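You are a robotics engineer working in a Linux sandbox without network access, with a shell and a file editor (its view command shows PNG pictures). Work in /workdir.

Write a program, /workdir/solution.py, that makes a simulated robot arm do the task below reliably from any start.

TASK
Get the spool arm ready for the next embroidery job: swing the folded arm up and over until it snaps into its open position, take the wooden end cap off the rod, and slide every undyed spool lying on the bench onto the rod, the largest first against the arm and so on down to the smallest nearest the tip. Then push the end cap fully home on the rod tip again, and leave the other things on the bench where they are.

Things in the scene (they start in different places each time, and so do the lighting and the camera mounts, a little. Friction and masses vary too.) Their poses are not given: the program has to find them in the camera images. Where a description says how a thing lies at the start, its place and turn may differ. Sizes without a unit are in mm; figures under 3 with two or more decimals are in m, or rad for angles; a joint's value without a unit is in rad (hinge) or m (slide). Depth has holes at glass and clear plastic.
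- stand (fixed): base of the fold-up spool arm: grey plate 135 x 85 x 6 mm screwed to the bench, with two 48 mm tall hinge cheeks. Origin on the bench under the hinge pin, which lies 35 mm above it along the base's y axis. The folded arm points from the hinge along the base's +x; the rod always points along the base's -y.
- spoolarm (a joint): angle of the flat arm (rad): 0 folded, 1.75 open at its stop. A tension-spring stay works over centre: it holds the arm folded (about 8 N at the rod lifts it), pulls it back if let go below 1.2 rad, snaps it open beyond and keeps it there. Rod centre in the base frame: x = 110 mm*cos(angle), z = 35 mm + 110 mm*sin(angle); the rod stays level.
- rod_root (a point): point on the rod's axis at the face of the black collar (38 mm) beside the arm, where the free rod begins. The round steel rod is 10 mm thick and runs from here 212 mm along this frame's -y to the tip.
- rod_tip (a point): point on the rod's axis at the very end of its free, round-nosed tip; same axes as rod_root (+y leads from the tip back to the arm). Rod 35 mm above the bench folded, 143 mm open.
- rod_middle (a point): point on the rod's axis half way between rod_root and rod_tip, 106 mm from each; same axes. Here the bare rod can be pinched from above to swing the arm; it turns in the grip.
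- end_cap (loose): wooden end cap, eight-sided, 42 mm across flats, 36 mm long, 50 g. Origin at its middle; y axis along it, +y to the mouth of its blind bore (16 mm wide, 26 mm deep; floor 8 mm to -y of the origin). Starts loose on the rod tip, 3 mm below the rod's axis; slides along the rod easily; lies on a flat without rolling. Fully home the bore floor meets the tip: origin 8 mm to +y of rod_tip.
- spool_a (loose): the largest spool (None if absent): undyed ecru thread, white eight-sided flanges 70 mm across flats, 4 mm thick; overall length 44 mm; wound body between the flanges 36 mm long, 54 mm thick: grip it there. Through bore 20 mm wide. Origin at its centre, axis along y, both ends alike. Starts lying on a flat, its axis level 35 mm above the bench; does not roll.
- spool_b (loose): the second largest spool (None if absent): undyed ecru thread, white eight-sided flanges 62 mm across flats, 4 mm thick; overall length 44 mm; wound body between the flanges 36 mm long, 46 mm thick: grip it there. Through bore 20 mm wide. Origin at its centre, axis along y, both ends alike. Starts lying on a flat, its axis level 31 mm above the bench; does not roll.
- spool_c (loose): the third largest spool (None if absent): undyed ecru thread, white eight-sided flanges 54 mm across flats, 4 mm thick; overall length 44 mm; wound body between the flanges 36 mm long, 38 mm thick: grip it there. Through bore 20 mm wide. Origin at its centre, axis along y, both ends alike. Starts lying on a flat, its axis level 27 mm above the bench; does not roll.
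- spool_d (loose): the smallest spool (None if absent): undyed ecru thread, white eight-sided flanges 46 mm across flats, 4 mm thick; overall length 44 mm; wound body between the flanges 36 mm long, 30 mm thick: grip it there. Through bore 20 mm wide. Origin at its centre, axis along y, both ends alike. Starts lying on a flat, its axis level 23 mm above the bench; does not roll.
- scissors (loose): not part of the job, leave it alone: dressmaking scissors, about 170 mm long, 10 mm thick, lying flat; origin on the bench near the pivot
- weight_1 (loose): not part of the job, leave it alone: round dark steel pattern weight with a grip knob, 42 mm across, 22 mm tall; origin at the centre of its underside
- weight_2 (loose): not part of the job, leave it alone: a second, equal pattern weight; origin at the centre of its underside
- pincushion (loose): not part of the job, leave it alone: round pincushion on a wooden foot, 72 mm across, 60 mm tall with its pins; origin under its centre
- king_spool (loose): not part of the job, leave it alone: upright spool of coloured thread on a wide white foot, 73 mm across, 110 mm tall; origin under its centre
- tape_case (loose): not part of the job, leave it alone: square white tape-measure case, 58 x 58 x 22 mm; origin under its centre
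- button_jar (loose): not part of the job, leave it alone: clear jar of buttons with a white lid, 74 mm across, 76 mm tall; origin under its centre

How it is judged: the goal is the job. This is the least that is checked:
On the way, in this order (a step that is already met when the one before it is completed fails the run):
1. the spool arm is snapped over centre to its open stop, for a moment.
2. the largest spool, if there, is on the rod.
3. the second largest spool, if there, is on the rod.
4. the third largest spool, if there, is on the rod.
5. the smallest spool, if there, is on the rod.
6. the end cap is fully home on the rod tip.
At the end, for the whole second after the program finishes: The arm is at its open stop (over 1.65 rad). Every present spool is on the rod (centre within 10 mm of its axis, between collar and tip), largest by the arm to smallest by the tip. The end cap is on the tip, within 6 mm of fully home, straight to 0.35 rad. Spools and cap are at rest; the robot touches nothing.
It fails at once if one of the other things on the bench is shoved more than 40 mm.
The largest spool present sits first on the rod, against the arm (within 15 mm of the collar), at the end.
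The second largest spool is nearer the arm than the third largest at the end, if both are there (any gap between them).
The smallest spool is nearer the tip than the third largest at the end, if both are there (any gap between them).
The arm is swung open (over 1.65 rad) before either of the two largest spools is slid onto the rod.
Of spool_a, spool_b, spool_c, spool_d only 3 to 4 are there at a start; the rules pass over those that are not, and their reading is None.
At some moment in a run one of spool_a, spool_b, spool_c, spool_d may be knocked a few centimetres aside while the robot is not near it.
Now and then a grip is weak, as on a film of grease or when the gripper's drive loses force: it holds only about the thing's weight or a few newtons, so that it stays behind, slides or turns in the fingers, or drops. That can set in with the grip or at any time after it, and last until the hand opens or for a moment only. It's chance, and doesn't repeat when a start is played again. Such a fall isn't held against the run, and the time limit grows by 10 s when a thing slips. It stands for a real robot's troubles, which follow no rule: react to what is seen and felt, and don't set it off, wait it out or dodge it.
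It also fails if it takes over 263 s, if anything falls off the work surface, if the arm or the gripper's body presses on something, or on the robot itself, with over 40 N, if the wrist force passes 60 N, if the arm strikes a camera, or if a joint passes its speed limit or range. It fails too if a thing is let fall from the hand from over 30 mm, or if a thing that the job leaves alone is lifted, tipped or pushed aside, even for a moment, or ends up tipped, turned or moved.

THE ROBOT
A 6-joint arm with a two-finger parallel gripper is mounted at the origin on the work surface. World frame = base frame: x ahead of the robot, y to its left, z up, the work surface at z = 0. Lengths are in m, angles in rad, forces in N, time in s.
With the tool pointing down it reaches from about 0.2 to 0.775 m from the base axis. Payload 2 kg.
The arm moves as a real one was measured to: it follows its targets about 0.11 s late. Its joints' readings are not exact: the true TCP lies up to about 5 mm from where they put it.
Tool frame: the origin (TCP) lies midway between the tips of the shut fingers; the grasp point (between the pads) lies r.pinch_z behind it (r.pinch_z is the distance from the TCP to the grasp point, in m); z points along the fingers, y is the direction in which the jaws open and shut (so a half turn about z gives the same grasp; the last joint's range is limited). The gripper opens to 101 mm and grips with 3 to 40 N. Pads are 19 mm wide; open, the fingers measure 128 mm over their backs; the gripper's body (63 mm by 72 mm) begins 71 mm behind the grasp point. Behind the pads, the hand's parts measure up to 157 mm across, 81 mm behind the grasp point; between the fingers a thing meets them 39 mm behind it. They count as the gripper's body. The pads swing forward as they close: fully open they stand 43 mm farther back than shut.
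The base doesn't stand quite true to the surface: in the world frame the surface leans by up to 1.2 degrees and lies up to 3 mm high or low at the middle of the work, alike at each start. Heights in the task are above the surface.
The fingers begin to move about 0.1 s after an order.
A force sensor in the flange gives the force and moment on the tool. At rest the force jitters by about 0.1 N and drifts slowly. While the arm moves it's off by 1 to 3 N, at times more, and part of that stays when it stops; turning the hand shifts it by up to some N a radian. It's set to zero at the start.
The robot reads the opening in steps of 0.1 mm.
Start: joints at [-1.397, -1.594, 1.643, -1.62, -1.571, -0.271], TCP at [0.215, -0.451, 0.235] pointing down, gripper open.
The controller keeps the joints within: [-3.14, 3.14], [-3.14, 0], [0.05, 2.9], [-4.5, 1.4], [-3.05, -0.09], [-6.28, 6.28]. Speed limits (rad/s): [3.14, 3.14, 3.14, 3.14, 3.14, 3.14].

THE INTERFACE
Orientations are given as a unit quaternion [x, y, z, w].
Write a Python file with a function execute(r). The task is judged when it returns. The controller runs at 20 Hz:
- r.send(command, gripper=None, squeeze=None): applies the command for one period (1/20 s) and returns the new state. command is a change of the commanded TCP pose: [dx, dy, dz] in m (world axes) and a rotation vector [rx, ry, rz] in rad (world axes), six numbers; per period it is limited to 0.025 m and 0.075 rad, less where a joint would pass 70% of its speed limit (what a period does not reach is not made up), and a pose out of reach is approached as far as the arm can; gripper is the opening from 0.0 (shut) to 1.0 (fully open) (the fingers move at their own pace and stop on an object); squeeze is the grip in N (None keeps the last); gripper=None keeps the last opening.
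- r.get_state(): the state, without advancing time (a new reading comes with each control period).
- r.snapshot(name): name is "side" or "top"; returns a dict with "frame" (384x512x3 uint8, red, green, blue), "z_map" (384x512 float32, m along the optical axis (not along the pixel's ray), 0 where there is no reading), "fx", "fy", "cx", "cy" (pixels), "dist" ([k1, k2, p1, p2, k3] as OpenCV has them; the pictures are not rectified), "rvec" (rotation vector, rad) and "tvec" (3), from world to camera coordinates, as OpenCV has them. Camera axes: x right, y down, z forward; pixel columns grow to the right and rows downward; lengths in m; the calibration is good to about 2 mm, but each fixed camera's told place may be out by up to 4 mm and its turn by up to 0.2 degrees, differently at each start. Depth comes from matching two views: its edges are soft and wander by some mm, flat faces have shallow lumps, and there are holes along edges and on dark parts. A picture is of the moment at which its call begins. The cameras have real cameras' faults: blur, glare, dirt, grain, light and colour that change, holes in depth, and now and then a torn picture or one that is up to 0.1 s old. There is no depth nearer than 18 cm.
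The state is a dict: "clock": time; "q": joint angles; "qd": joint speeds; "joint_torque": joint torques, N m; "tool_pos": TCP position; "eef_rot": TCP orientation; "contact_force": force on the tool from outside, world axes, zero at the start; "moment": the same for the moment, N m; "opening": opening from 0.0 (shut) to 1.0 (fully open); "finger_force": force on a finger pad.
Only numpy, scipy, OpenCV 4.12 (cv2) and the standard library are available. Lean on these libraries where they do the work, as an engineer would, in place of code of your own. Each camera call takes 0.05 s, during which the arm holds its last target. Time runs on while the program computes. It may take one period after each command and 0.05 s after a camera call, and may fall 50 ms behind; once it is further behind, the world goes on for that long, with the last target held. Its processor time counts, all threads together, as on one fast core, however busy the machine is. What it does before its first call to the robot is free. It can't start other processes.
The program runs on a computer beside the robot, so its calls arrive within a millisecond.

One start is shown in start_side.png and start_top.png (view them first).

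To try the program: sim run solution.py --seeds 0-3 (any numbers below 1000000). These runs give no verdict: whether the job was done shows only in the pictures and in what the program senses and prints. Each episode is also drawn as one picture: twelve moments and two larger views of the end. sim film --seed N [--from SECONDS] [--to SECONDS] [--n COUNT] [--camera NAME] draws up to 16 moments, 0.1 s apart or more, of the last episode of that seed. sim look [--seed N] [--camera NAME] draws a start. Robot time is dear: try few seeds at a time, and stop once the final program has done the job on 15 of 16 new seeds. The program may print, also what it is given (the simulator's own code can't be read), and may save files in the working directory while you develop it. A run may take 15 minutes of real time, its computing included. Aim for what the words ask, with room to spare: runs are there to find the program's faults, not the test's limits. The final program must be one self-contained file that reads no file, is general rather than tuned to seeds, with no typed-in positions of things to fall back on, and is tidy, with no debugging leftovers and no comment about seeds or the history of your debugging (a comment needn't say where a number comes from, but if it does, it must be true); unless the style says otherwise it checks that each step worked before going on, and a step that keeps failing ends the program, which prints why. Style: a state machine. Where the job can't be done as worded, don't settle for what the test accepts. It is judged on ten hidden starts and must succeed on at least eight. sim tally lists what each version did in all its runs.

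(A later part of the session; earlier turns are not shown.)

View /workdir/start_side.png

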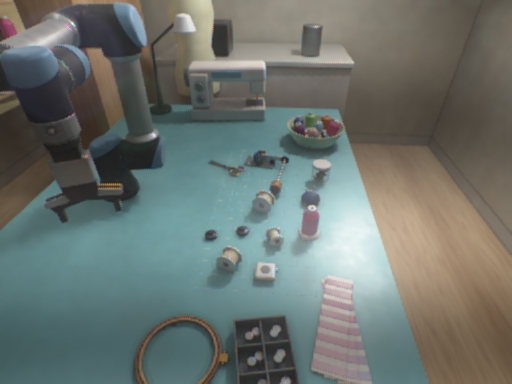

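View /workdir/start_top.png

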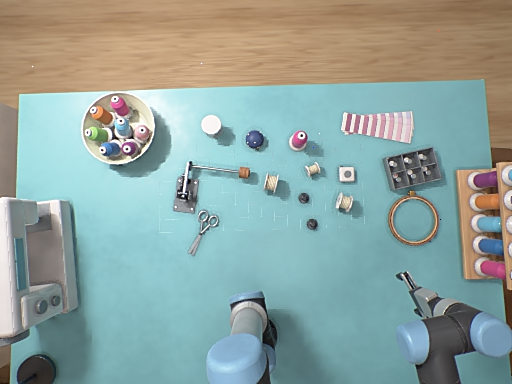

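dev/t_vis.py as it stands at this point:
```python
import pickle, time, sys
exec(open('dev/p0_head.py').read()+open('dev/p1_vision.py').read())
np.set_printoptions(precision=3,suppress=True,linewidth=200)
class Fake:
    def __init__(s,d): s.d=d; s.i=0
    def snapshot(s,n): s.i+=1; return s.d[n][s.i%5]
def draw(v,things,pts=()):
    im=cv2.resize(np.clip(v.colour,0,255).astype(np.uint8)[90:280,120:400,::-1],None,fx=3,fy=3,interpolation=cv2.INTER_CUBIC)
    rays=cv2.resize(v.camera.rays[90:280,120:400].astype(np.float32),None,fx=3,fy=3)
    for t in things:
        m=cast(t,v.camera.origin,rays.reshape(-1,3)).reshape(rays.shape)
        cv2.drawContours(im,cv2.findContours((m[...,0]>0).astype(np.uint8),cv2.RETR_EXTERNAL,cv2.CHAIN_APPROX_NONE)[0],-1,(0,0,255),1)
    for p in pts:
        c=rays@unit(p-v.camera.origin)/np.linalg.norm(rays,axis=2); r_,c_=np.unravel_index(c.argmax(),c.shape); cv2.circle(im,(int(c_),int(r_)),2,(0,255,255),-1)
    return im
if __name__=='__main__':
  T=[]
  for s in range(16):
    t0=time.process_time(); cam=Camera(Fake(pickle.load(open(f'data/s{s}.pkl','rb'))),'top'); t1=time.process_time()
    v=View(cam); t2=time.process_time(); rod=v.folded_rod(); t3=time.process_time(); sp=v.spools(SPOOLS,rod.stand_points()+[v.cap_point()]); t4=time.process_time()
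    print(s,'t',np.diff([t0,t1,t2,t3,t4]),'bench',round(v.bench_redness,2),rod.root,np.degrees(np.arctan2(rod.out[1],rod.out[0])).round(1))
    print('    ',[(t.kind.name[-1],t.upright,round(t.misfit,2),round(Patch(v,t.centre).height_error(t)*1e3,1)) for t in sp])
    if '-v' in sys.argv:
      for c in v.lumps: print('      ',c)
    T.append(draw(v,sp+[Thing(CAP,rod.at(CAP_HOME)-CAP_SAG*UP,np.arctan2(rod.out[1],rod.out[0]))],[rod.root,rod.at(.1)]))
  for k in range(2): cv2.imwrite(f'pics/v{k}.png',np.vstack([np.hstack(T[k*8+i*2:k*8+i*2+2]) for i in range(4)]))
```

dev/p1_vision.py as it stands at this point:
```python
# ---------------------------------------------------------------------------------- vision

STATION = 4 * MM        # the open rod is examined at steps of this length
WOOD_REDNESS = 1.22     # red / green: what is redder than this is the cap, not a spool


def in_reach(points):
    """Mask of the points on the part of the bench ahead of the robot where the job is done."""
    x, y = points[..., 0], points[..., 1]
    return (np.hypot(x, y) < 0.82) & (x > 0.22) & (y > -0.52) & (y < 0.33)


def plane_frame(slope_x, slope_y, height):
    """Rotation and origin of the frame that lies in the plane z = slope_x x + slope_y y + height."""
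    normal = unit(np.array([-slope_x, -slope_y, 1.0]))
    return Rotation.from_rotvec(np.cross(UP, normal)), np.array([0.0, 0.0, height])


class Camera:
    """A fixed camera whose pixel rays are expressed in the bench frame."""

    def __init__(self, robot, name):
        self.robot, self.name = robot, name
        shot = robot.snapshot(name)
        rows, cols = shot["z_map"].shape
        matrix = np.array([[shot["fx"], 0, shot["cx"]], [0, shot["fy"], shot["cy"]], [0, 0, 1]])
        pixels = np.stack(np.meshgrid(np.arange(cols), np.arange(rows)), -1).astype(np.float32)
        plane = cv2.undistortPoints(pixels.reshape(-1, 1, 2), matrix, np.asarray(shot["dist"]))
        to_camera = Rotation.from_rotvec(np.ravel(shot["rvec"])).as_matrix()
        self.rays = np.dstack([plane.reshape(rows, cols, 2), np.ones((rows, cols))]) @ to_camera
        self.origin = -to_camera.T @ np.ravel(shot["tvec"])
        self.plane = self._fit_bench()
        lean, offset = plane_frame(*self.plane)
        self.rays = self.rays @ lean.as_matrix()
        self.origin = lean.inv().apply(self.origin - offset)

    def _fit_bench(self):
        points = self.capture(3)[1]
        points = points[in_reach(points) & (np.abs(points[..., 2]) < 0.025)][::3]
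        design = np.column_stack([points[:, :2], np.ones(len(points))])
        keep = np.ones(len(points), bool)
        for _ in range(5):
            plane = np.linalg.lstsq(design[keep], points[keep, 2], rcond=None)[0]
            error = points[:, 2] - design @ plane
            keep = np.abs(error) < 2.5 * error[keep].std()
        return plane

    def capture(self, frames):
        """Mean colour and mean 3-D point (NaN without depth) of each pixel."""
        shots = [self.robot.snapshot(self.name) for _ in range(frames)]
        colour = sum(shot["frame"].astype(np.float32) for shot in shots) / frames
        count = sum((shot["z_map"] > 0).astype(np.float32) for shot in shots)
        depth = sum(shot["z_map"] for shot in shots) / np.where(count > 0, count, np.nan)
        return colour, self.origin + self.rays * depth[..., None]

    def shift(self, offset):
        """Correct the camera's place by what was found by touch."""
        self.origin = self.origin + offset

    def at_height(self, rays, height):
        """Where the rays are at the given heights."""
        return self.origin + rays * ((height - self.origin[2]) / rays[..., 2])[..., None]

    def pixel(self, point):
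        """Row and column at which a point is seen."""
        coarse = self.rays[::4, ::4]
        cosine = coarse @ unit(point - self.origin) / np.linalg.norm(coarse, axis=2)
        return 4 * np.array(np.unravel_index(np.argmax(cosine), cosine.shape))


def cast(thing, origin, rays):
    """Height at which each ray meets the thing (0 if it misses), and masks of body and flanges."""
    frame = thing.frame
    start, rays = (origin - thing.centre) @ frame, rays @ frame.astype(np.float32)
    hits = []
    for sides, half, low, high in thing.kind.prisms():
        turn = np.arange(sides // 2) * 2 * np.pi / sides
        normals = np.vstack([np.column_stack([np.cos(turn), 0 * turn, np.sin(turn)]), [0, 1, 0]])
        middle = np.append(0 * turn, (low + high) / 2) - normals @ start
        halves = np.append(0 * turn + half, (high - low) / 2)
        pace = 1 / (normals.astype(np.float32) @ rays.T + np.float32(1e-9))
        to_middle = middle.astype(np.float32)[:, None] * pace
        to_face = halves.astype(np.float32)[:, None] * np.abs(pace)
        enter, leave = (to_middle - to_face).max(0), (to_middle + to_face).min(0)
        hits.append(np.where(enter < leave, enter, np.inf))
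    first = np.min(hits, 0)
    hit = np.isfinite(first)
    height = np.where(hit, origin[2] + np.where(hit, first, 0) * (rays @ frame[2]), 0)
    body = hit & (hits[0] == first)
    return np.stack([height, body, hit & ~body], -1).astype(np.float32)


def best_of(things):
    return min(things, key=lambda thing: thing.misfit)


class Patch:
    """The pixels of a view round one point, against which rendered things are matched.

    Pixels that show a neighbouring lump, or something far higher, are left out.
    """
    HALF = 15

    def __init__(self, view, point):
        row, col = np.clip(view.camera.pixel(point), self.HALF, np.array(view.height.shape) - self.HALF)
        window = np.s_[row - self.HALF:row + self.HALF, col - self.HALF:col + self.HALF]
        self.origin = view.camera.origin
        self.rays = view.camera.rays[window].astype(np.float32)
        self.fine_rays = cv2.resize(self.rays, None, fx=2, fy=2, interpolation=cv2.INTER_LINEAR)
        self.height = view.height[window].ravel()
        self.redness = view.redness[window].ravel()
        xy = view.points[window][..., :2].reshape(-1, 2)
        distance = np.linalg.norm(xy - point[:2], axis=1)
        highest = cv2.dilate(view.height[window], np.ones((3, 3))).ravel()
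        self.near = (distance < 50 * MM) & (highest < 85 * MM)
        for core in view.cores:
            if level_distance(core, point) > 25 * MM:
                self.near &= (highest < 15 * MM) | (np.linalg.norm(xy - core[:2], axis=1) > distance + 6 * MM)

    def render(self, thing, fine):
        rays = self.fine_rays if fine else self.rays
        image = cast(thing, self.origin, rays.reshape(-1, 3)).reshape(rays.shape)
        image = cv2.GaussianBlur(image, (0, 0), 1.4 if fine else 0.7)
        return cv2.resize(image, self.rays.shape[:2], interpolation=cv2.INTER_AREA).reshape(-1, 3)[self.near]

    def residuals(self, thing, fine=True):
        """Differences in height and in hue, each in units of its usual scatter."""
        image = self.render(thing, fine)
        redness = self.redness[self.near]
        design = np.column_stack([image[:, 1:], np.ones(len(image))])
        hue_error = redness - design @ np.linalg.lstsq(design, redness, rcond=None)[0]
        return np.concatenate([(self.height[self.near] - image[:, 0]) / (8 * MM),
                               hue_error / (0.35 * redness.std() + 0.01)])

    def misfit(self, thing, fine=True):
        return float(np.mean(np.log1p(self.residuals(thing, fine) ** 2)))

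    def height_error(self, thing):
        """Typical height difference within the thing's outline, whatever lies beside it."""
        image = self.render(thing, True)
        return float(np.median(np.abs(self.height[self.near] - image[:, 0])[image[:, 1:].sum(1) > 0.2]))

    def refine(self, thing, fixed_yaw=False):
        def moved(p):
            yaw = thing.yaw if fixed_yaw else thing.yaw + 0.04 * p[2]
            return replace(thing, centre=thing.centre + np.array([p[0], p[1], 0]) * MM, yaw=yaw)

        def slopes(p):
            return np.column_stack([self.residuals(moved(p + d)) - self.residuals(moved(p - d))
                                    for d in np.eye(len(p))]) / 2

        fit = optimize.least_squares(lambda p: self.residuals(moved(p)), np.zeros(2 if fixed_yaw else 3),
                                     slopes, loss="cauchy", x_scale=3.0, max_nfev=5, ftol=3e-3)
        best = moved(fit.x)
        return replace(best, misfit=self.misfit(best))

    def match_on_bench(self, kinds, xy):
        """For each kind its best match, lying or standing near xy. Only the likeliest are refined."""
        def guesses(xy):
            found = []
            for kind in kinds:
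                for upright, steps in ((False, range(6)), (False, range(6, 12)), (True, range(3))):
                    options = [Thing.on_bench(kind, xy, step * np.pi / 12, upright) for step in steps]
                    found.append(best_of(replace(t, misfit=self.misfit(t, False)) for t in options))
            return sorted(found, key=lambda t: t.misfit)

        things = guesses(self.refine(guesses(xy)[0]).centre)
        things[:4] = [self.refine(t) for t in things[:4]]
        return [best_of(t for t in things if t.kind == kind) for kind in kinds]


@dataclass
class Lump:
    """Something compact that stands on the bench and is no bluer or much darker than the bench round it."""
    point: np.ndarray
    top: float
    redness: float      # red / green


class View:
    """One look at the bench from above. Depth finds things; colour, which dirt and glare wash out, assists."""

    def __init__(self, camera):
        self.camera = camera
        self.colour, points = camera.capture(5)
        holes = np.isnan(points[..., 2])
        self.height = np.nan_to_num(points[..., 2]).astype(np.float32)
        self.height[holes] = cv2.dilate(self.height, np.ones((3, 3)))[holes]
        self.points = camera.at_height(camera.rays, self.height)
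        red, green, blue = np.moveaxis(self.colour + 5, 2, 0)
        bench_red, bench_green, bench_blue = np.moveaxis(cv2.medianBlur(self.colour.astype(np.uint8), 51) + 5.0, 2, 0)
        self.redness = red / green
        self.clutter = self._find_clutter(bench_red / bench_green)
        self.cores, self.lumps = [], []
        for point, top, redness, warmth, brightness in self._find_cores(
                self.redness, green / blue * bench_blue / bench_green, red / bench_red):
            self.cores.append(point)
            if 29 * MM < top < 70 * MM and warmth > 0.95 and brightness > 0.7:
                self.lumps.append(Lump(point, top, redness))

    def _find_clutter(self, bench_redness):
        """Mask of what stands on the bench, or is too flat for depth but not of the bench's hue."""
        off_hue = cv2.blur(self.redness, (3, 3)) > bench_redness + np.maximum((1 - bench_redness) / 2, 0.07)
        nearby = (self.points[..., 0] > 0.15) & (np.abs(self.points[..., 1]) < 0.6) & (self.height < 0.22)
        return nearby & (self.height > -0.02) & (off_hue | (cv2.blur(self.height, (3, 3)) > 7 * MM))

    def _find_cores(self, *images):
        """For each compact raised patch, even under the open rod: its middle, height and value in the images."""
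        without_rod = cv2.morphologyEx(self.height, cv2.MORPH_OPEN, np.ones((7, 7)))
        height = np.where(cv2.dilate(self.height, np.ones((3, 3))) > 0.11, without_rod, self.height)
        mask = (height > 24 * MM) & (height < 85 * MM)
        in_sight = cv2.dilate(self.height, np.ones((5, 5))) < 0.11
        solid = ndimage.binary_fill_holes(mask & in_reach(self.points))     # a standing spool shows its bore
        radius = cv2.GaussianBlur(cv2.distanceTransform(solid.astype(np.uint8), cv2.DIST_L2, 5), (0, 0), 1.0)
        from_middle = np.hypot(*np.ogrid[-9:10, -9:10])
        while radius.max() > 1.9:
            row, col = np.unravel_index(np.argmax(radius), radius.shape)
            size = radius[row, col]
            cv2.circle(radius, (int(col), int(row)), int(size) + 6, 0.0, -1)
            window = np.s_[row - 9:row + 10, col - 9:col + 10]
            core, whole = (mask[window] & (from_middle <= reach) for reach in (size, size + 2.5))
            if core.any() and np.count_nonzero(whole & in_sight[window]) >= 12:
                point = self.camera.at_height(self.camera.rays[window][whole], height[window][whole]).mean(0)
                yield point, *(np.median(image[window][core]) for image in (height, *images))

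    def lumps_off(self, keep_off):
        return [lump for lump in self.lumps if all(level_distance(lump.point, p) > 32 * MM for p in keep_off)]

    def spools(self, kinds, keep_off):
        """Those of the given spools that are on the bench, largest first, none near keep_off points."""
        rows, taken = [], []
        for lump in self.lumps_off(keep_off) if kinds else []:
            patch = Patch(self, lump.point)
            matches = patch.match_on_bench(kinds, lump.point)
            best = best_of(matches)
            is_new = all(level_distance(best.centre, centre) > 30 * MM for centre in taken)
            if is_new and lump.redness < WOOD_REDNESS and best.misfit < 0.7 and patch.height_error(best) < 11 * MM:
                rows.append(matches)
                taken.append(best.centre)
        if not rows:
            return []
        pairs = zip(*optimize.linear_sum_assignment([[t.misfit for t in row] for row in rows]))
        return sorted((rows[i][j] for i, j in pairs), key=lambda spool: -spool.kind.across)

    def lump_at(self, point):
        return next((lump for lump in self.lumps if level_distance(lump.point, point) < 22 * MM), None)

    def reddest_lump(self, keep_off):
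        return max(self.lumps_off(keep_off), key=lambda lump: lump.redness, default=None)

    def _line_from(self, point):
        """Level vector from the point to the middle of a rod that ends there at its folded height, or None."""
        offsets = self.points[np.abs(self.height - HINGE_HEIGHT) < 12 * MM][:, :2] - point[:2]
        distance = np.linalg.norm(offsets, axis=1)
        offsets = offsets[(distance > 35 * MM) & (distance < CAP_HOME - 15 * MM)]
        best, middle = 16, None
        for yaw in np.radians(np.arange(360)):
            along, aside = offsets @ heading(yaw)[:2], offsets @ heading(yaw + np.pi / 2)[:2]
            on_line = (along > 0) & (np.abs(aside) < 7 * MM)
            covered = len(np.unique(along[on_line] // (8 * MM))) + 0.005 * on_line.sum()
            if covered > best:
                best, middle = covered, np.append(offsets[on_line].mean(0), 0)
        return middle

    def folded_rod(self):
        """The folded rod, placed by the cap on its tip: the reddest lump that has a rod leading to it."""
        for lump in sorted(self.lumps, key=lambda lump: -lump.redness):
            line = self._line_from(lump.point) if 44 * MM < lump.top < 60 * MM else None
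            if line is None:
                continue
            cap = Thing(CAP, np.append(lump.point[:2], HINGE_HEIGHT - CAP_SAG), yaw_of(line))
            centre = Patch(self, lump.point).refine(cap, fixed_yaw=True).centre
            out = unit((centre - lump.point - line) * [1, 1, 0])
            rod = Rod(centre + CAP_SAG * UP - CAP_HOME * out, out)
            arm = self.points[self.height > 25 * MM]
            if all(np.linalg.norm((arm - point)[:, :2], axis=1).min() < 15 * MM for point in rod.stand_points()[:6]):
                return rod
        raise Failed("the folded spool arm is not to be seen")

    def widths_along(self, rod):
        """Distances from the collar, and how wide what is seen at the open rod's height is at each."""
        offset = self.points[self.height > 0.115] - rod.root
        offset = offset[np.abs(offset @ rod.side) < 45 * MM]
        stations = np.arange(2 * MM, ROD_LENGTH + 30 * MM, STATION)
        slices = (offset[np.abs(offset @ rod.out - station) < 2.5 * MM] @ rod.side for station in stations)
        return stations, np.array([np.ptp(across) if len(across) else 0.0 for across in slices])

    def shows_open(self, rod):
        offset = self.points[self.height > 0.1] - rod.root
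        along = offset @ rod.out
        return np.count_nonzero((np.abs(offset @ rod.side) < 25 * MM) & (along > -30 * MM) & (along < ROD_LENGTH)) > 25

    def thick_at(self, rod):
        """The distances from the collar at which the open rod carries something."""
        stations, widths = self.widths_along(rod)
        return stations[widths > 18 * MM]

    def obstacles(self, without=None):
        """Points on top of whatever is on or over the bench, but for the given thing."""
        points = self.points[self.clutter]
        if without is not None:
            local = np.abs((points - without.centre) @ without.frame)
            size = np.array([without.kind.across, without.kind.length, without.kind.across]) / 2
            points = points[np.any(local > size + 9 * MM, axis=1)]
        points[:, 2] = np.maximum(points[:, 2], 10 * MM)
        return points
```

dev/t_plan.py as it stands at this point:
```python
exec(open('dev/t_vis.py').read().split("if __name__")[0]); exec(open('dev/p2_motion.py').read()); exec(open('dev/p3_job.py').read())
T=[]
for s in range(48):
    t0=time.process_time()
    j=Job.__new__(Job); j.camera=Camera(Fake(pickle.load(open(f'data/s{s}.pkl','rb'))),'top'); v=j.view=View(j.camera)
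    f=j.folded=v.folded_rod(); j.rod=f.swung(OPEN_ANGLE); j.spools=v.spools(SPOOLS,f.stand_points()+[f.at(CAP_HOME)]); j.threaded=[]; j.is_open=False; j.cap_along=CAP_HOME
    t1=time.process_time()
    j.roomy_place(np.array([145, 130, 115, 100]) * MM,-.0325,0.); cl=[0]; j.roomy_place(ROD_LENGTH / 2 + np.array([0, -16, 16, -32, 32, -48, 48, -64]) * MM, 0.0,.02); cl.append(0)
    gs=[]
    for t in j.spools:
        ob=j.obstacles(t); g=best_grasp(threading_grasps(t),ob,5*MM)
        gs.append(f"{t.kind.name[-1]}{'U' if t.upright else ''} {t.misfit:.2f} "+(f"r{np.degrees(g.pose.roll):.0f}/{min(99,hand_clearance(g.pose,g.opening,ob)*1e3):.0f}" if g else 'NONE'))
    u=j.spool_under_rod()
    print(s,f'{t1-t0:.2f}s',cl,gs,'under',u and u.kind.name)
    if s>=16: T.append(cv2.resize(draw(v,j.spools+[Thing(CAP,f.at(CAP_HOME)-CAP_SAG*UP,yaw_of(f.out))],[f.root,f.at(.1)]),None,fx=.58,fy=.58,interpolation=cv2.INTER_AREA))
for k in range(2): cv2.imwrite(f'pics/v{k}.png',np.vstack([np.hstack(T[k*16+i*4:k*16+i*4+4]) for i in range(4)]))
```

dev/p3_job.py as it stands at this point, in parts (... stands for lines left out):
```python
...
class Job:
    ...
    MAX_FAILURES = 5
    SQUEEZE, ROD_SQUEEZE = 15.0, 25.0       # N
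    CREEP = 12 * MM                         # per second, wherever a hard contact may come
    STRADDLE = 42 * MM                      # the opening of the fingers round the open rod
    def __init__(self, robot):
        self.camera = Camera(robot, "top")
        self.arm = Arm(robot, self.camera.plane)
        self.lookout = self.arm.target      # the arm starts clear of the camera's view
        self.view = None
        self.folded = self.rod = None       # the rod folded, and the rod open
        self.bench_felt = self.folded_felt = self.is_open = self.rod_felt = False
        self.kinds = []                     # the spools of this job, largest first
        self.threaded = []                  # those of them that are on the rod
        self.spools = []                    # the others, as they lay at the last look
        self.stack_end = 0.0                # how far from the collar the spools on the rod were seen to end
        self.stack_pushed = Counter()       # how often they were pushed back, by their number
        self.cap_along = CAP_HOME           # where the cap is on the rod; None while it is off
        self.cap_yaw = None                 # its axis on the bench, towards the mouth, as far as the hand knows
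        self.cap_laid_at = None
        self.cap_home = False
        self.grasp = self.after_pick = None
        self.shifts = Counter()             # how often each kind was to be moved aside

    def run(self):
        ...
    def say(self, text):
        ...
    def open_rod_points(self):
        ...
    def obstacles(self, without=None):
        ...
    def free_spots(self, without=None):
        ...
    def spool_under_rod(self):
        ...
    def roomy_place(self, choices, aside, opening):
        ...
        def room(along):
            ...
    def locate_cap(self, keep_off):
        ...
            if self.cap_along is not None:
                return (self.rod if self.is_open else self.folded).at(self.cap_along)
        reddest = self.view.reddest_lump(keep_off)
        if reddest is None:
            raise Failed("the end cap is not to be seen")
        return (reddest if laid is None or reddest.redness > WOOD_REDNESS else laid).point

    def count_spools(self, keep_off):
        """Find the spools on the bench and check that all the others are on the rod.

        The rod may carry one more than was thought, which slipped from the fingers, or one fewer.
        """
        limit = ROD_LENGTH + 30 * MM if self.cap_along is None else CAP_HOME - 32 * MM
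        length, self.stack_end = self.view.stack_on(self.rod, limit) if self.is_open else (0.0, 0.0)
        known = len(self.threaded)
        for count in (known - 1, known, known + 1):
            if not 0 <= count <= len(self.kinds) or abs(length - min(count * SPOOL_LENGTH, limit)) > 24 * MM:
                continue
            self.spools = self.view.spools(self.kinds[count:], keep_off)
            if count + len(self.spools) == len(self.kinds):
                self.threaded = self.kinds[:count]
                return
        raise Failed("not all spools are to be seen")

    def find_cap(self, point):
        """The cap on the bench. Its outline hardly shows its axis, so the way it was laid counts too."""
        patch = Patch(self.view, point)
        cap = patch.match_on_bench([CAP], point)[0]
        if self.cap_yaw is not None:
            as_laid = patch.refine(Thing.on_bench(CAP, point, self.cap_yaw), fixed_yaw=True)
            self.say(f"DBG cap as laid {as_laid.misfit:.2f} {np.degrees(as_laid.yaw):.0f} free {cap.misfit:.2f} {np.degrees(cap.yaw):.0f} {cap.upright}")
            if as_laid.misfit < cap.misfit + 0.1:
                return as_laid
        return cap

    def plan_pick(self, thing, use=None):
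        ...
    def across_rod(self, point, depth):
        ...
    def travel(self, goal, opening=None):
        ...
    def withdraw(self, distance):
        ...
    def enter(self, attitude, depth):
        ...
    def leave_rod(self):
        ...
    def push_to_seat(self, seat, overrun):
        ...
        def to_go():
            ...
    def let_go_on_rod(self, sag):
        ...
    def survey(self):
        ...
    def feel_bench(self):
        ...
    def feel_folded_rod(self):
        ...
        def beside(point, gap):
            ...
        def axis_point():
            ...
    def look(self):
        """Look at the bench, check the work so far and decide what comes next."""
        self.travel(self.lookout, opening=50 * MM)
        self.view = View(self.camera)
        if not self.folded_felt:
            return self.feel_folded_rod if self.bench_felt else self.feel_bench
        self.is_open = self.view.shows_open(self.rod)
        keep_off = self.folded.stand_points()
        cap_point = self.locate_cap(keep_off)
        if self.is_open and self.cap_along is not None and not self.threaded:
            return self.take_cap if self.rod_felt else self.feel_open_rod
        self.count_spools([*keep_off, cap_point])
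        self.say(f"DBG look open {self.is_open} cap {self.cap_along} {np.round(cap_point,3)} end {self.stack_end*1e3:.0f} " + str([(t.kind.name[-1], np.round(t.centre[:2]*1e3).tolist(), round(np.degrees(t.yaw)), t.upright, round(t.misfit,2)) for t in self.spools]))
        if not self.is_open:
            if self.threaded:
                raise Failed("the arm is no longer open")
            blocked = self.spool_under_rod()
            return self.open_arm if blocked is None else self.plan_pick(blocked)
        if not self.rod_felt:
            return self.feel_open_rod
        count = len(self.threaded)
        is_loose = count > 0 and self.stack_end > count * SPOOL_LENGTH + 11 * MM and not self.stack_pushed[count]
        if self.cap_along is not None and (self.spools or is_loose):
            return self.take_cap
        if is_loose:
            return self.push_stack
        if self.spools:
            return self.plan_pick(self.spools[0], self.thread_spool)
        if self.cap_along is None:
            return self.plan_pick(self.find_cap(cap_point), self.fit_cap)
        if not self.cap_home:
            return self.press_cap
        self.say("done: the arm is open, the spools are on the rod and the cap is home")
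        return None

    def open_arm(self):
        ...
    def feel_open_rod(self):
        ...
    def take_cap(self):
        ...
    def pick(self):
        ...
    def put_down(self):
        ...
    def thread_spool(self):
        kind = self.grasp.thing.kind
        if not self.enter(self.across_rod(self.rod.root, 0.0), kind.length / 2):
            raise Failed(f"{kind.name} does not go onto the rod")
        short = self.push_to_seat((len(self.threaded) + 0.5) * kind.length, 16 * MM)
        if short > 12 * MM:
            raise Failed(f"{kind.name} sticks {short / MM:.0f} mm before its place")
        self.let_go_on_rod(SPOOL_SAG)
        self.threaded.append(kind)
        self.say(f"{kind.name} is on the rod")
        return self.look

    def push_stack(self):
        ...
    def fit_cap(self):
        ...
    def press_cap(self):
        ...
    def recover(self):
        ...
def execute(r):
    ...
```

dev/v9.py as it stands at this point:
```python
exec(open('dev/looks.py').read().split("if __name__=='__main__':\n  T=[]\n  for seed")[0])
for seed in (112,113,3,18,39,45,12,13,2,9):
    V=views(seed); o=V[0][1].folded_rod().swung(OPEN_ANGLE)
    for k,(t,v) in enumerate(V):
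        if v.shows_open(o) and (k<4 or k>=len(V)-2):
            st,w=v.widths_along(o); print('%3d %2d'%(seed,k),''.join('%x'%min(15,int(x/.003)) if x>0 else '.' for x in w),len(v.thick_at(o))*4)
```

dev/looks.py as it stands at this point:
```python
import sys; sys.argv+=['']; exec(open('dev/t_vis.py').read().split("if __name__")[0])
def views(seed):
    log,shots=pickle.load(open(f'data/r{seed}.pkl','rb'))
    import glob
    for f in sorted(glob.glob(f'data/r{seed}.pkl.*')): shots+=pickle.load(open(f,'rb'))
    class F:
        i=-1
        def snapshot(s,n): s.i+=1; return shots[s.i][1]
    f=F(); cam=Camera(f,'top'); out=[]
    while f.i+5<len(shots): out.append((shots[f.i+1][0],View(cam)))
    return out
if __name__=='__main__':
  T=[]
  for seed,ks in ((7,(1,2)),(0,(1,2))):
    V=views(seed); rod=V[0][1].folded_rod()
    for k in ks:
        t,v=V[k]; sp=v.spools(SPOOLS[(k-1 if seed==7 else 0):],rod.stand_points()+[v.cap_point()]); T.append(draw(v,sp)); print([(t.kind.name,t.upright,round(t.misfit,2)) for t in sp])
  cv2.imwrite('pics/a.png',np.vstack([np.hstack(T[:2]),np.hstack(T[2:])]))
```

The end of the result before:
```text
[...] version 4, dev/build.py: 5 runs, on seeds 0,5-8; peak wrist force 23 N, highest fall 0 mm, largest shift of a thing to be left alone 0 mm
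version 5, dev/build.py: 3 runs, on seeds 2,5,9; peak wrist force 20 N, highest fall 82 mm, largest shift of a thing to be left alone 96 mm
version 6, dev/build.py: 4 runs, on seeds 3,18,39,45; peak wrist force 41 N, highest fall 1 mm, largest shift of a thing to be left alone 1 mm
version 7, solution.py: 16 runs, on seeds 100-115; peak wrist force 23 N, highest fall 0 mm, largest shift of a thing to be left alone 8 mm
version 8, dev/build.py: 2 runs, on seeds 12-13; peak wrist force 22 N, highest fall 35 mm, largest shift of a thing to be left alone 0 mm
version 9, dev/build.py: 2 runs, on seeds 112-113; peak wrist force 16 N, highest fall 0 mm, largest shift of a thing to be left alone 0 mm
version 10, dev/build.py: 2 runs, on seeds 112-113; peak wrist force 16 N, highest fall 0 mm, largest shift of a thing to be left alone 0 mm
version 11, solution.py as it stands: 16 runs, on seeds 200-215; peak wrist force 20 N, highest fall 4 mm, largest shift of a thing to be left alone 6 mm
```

```bash
cd /workdir && export OMP_NUM_THREADS=1 OPENBLAS_NUM_THREADS=1; python3 dev/v9.py; grep -n "def _over" -A45 solution.py
```

```text
112  1 71101001113110.022.1330002201.11122332232321223121.......... 4
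112  2 511100221010120..11.01.0222.011112.31.011..1.11.0........... 0
112  3 fffffeffffff7531100122..1...1300321231220.1.1110..1......... 52
112  5 ffffffffffffeddbdeedfffc9989a9add9511120022.011.11121....... 136
112  6 fffefffeffffecbbbbbdfcdb97bbbaadd74421110...26abceddeddb3... 180
113  1 9632223221131432332222211211110...1211.12110...233211....... 8
113  2 fffffffffffff52222..11001...110.12222..31111...12212........ 52
113  3 ffffffffffffffbcaaaadec992..011.1.220....00....0001......... 100
113  7 fffffffffffffeecdbaabfeca9669989b633212..000.13331.......... 136
113  8 fffffffffffffbcabbbbbdfec968686bb8411.213321234ddcbcbcdcba5. 180
  3  2 410032211111.........1131111.2332231221.22001011..1......... 0
  3  3 fffffffffffe2422......1222212122211.211200..00011123........ 48
  3  6 ffffffffffffffedeeffffffebcccafffeb66779769a71133221........ 180
  3  7 ffffffffffffffecffffffffebacddffef98777888993bcbccccccd95... 220
 18  2 5311000.00.0....112.01323223.00233221221...2111200.......... 0
 18  3 55421210.0221233..123320.12200001.112211...23321233......... 0
 18  7 ffffffefffffffffffffffffbbcdeeefedb8788aaaba841.23.......... 180
 18  8 fffffffffffffcccdfffffffdbbcddfffcc8789aaab978baaa99accb71.. 228
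 39  2 721220.1110011132.0...2333222.02311321..3333...0111......... 4
 39  3 ffffffffffffaa3211...1.111123111.22101..233111.24212........ 56
 39  7 ffffffffffffebbaaccbffdb9a889aafe74211..11....2232332....... 136
 39  8 fffffffffffffb99bbacfefb9999abacc8801111111118bacbcdcefb9... 188
 45  2 12112100.13112.22001..0231.2111.233442231111.2222202........ 0
 45  3 ffffffffffffe1123110123333.1.2333.0000.1331331...00......... 52
 45  7 ffffeffffffffdccefffffffc9999a9db5323220.0000.122211........ 132
 45  8 fffeeffffffffeefffefffedb9a9969dc5433110121218ddeecddaaa61.. 180
 12  2 51111110133....00122.221.2.0..1110001232213311311........... 0
 12  3 ffffffffffffb12.0132.11123.1002..11021..111111..00.......... 52
 12  6 ffffffffffffffecfffffffcbb999cddc61103.12.121102122......... 136
 12  7 ffffefffffffffeddfdffffd9a999ceda50.01..11107ddefeecccda.... 180
 13  2 5112221011.0122100330.00..233121113221112233321220.......... 0
 13  3 ffffffffffff02332..12131.3322221..23322..01221..10.......... 48
 13  7 fffffdffffffdddbcdfffffeccccccefffb977789dd95522211......... 176
 13  8 ffffffffffffffedcdfffffcccbbccfffc9a89999ccc7bbbbccdddda5... 224
  2  2 6421112222.111101121..1131102222222010011.00..11.023........ 4
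  2  3 864111101111.0.0111121..20212100.1312102320211112223........ 8
  2  8 fffffffffffffffccefffffebba9abafffd9688899cde821011......... 184
  2  9 fffffffffffffeddeffffffdbab99bdfffda67799adebddbdbecfeeed8.. 232
  9  2 312222333100333...0111101023211112..1111232102211.11........ 0
  9  3 42110111212232..11011121.1233233232.1222221112121221........ 0
  9 11 ffffffffffffffffeffffffdabbbbcfffc97a97888974011..2......... 176
  9 12 ffffeefeffffeefffffffffebbbbbbdffca899aa9dd8232..22......... 176
405:    def _over(self, rod, least, most):
406-        """How far along the open rod the points lie that are seen up there, from least to most beside it."""
407-        offset = self.points[self.height > 0.115] - rod.root
408-        beside, along = np.abs(offset @ rod.side), offset @ rod.out
409-        return along[(beside >= least) & (beside < most) & (along > -30 * MM) & (along < ROD_LENGTH + 35 * MM)]
410-
411-    def shows_open(self, rod):
412-        return len(self._over(rod, 0.0, 25 * MM)) > 25
413-
414-    def stack_on(self, rod, limit):
415-        """Length over which the open rod looks thick between its collar and limit, and where that ends."""
416-        edges = np.arange(0, limit, 4 * MM)
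417-        thick = np.flatnonzero(np.histogram(self._over(rod, 11 * MM, 30 * MM), edges)[0])
418-        along = np.sort(self._over(rod, 13 * MM, 30 * MM))
419-        along = along[along < limit]
420-        blur = 6 * MM
421-        return len(thick) * 4 * MM - blur, along[-4] if len(along) >= 4 else 0.0
422-
423-    def cap_along(self, rod):
424-        """How far from the collar the middle of the cap is on the open rod, or None if it is off."""
425-        along = self._over(rod, 11 * MM, 25 * MM)
426-        if np.count_nonzero(along > CAP_HOME) < 8:
427-            return None
428-        return max(CAP_HOME, np.percentile(along[along > CAP_HOME], 90) - CAP.length / 2)
429-
430-    def obstacles(self, without=None):
431-        """Points on top of whatever is on or over the bench, but for the given thing."""
432-        points = self.points[self.clutter]
433-        if without is not None:
434-            local = np.abs((points - without.centre) @ without.frame)
435-            size = np.array([without.kind.across, without.kind.length, without.kind.across]) / 2
436-            points = points[np.any(local > size + 9 * MM, axis=1)]
437-        points[:, 2] = np.maximum(points[:, 2], 10 * MM)
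438-        return points
439-
440-
441-# ---------------------------------------------------------------------------------- the hand
442-
443-PERIOD = 0.05
444-MAX_OPENING = 101 * MM
445-PAD_HALF_WIDTH = 9.5 * MM
446-FINGER_THICKNESS = 13.5 * MM
447-PALM_DEPTH = 54 * MM        # a thing between the fingers meets the hand this far behind the TCP
448-WRIST_DEPTH = 0.33          # the wrist's centre lies this far behind the TCP
449-
450-
```

```bash
cd /workdir && export OMP_NUM_THREADS=1 OPENBLAS_NUM_THREADS=1; cat > /tmp/e.py <<'EOF'
exec(open('dev/ed.py').read())
s=open('dev/p1_vision.py').read()
s=between(s,"    def widths_along(self, rod):","    def obstacles(self, without=None):",'''    def shows_open(self, rod):
        offset = self.points[self.height > 0.115] - rod.root
        along = offset @ rod.out
        return np.count_nonzero((np.abs(offset @ rod.side) < 25 * MM) & (along > -30 * MM) & (along < ROD_LENGTH)) > 25

    def _thick_at(self, rod):
        """The distances from the collar, a STATION apart, at which the open rod is seen to carry something."""
        offset = self.points[self.height > 0.115] - rod.root
        along, aside = offset @ rod.out, offset @ rod.side
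        stations = np.arange(STATION / 2, ROD_LENGTH + 30 * MM, STATION)
        slices = (aside[(np.abs(along - station) < 2.5 * MM) & (np.abs(aside) < 45 * MM)] for station in stations)
        return stations[[len(across) > 0 and np.ptp(across) > 18 * MM for across in slices]]

    def stack_on(self, rod, limit):
        """How much of the open rod is covered between its collar and limit, and where that ends."""
        thick = self._thick_at(rod)
        thick = thick[thick < limit]
        if len(thick) < 2:
            return 0.0, 0.0
        return len(thick) * STATION - BLUR, thick[-2] + STATION - BLUR

    def cap_along(self, rod):
        """How far from the collar the middle of the cap is on the open rod, or None if it is off."""
        thick = self._thick_at(rod)
        if np.count_nonzero(thick > CAP_HOME) < 3:
            return None
        return max(CAP_HOME, thick[-1] - BLUR - CAP.length / 2)

''')
s=sub(s,"WOOD_REDNESS = 1.22 ","BLUR = 6 * MM           # things on the open rod look about this much longer than they are\nWOOD_REDNESS = 1.22 ")
open('dev/p1_vision.py','w').write(s)
s=open('dev/p3_job.py').read()
s=between(s,"    def count_spools(self, keep_off):","    def find_cap(self, point):",'''    def count_spools(self, keep_off):
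        """Find the spools on the bench and check that all the others are on the rod.

        The one threaded last may be back on the bench, and one that slipped may have stayed on the rod:
        either is believed only if both the bench and the rod show it.
        """
        limit = ROD_LENGTH + 30 * MM if self.cap_along is None else CAP_HOME - 32 * MM
        length, self.stack_end = self.view.stack_on(self.rod, limit) if self.is_open else (0.0, 0.0)
        known = len(self.threaded)
        surplus = (length - min(known * SPOOL_LENGTH, limit)) / SPOOL_LENGTH
        possible = {known - 1: surplus < -0.5,
                    known: surplus > -0.7,
                    known + 1: surplus > 0.5 and self.offered in self.kinds[known:]}
        for count in (count for count, is_possible in possible.items() if is_possible):
            self.spools = self.view.spools(self.kinds[count:], keep_off)
            if count + len(self.spools) == len(self.kinds):
                self.threaded = self.kinds[:count]
                return
        raise Failed("not all spools are to be seen")

''')
s=sub(s,"        self.spools = []                    # the others, as they lay at the last look\n","        self.spools = []                    # the others, as they lay at the last look\n        self.offered = None                 # the one that was last brought to the rod\n")
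s=sub(s,"        kind = self.grasp.thing.kind\n        if not self.enter","        kind = self.offered = self.grasp.thing.kind\n        if not self.enter")
s=sub(s,'''        if short > 12 * MM:
            raise Failed(f"{kind.name} sticks {short / MM:.0f} mm before its place")
''','''        if short > 12 * MM:
            raise Failed(f"{kind.name} sticks {short / MM:.0f} mm before its place")
        if short < -15.5 * MM:
            raise Failed(f"{kind.name} meets nothing at its place")
''')
s=sub(s,"count * SPOOL_LENGTH + 11 * MM and","count * SPOOL_LENGTH + 8 * MM and")
open('dev/p3_job.py','w').write(s)
EOF
python3 /tmp/e.py && cat > dev/v10.py <<'EOF'
exec(open('dev/looks.py').read().split("if __name__=='__main__':\n  T=[]\n  for seed")[0])
import sys
for seed in map(int,sys.argv[1].split(',')):
    V=views(seed); o=V[0][1].folded_rod().swung(OPEN_ANGLE); L=[]
    for k,(t,v) in enumerate(V):
        if v.shows_open(o):
            c=v.cap_along(o); l,e=v.stack_on(o, ROD_LENGTH+.03 if c is None else CAP_HOME-.032)
            L.append('%d:%.0f/%.0f%s'%(k,l*1e3,e*1e3,'' if c is None else 'c%.0f'%(c*1e3)))
        else: L.append('%d:-'%k)
    print(seed,*L)
EOF
cat dev/t_vis.py | head -8; python3 dev/v10.py 112,113,3,18,39,45,12,13,2,9,5
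```

```text
import pickle, time, sys
exec(open('dev/p0_head.py').read()+open('dev/p1_vision.py').read())
np.set_printoptions(precision=3,suppress=True,linewidth=200)
class Fake:
    def __init__(s,d): s.d=d; s.i=0
    def snapshot(s,n): s.i+=1; return s.d[n][s.i%5]
def draw(v,things,pts=()):
    im=cv2.resize(np.clip(v.colour,0,255).astype(np.uint8)[90:280,120:400,::-1],None,fx=3,fy=3,interpolation=cv2.INTER_CUBIC)
112 0:- 1:0/0 2:0/0 3:46/44 4:90/88 5:130/128 6:130/128c204
113 0:- 1:2/0 2:46/44 3:94/92 4:146/168 5:142/164c206 6:146/168 7:130/128 8:130/128c206
3 0:- 1:- 2:0/0 3:42/40 4:86/84 5:130/128 6:174/172 7:166/164c204
18 0:- 1:- 2:0/0 3:0/0 4:46/44 5:86/84 6:130/128 7:174/172 8:166/164c204
39 0:- 1:- 2:0/0 3:50/48 4:46/44 5:46/44 6:90/88 7:130/128 8:134/132c204
45 0:- 1:- 2:0/0 3:46/44 4:46/44 5:46/44 6:90/88 7:126/124 8:126/124c204
12 0:- 1:- 2:0/0 3:46/44 4:90/88 5:126/124 6:130/128 7:126/124c204
13 0:- 1:- 2:0/0 3:42/40 4:86/84 5:130/128 6:170/168 7:170/168 8:166/164c204
2 0:- 1:- 2:0/0 3:2/0 4:46/44 5:90/88 6:134/132 7:178/176 8:178/176 9:166/164c206
9 0:- 1:- 2:0/0 3:0/0 4:42/40 5:42/40 6:90/88 7:126/124 8:170/168 9:170/168 10:170/168 11:170/168 12:170/168
5 0:- 1:- 2:0/0 3:0/0 4:42/40 5:86/84 6:86/84 7:130/128 8:130/128 9:174/172 10:174/172 11:166/164c204
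```

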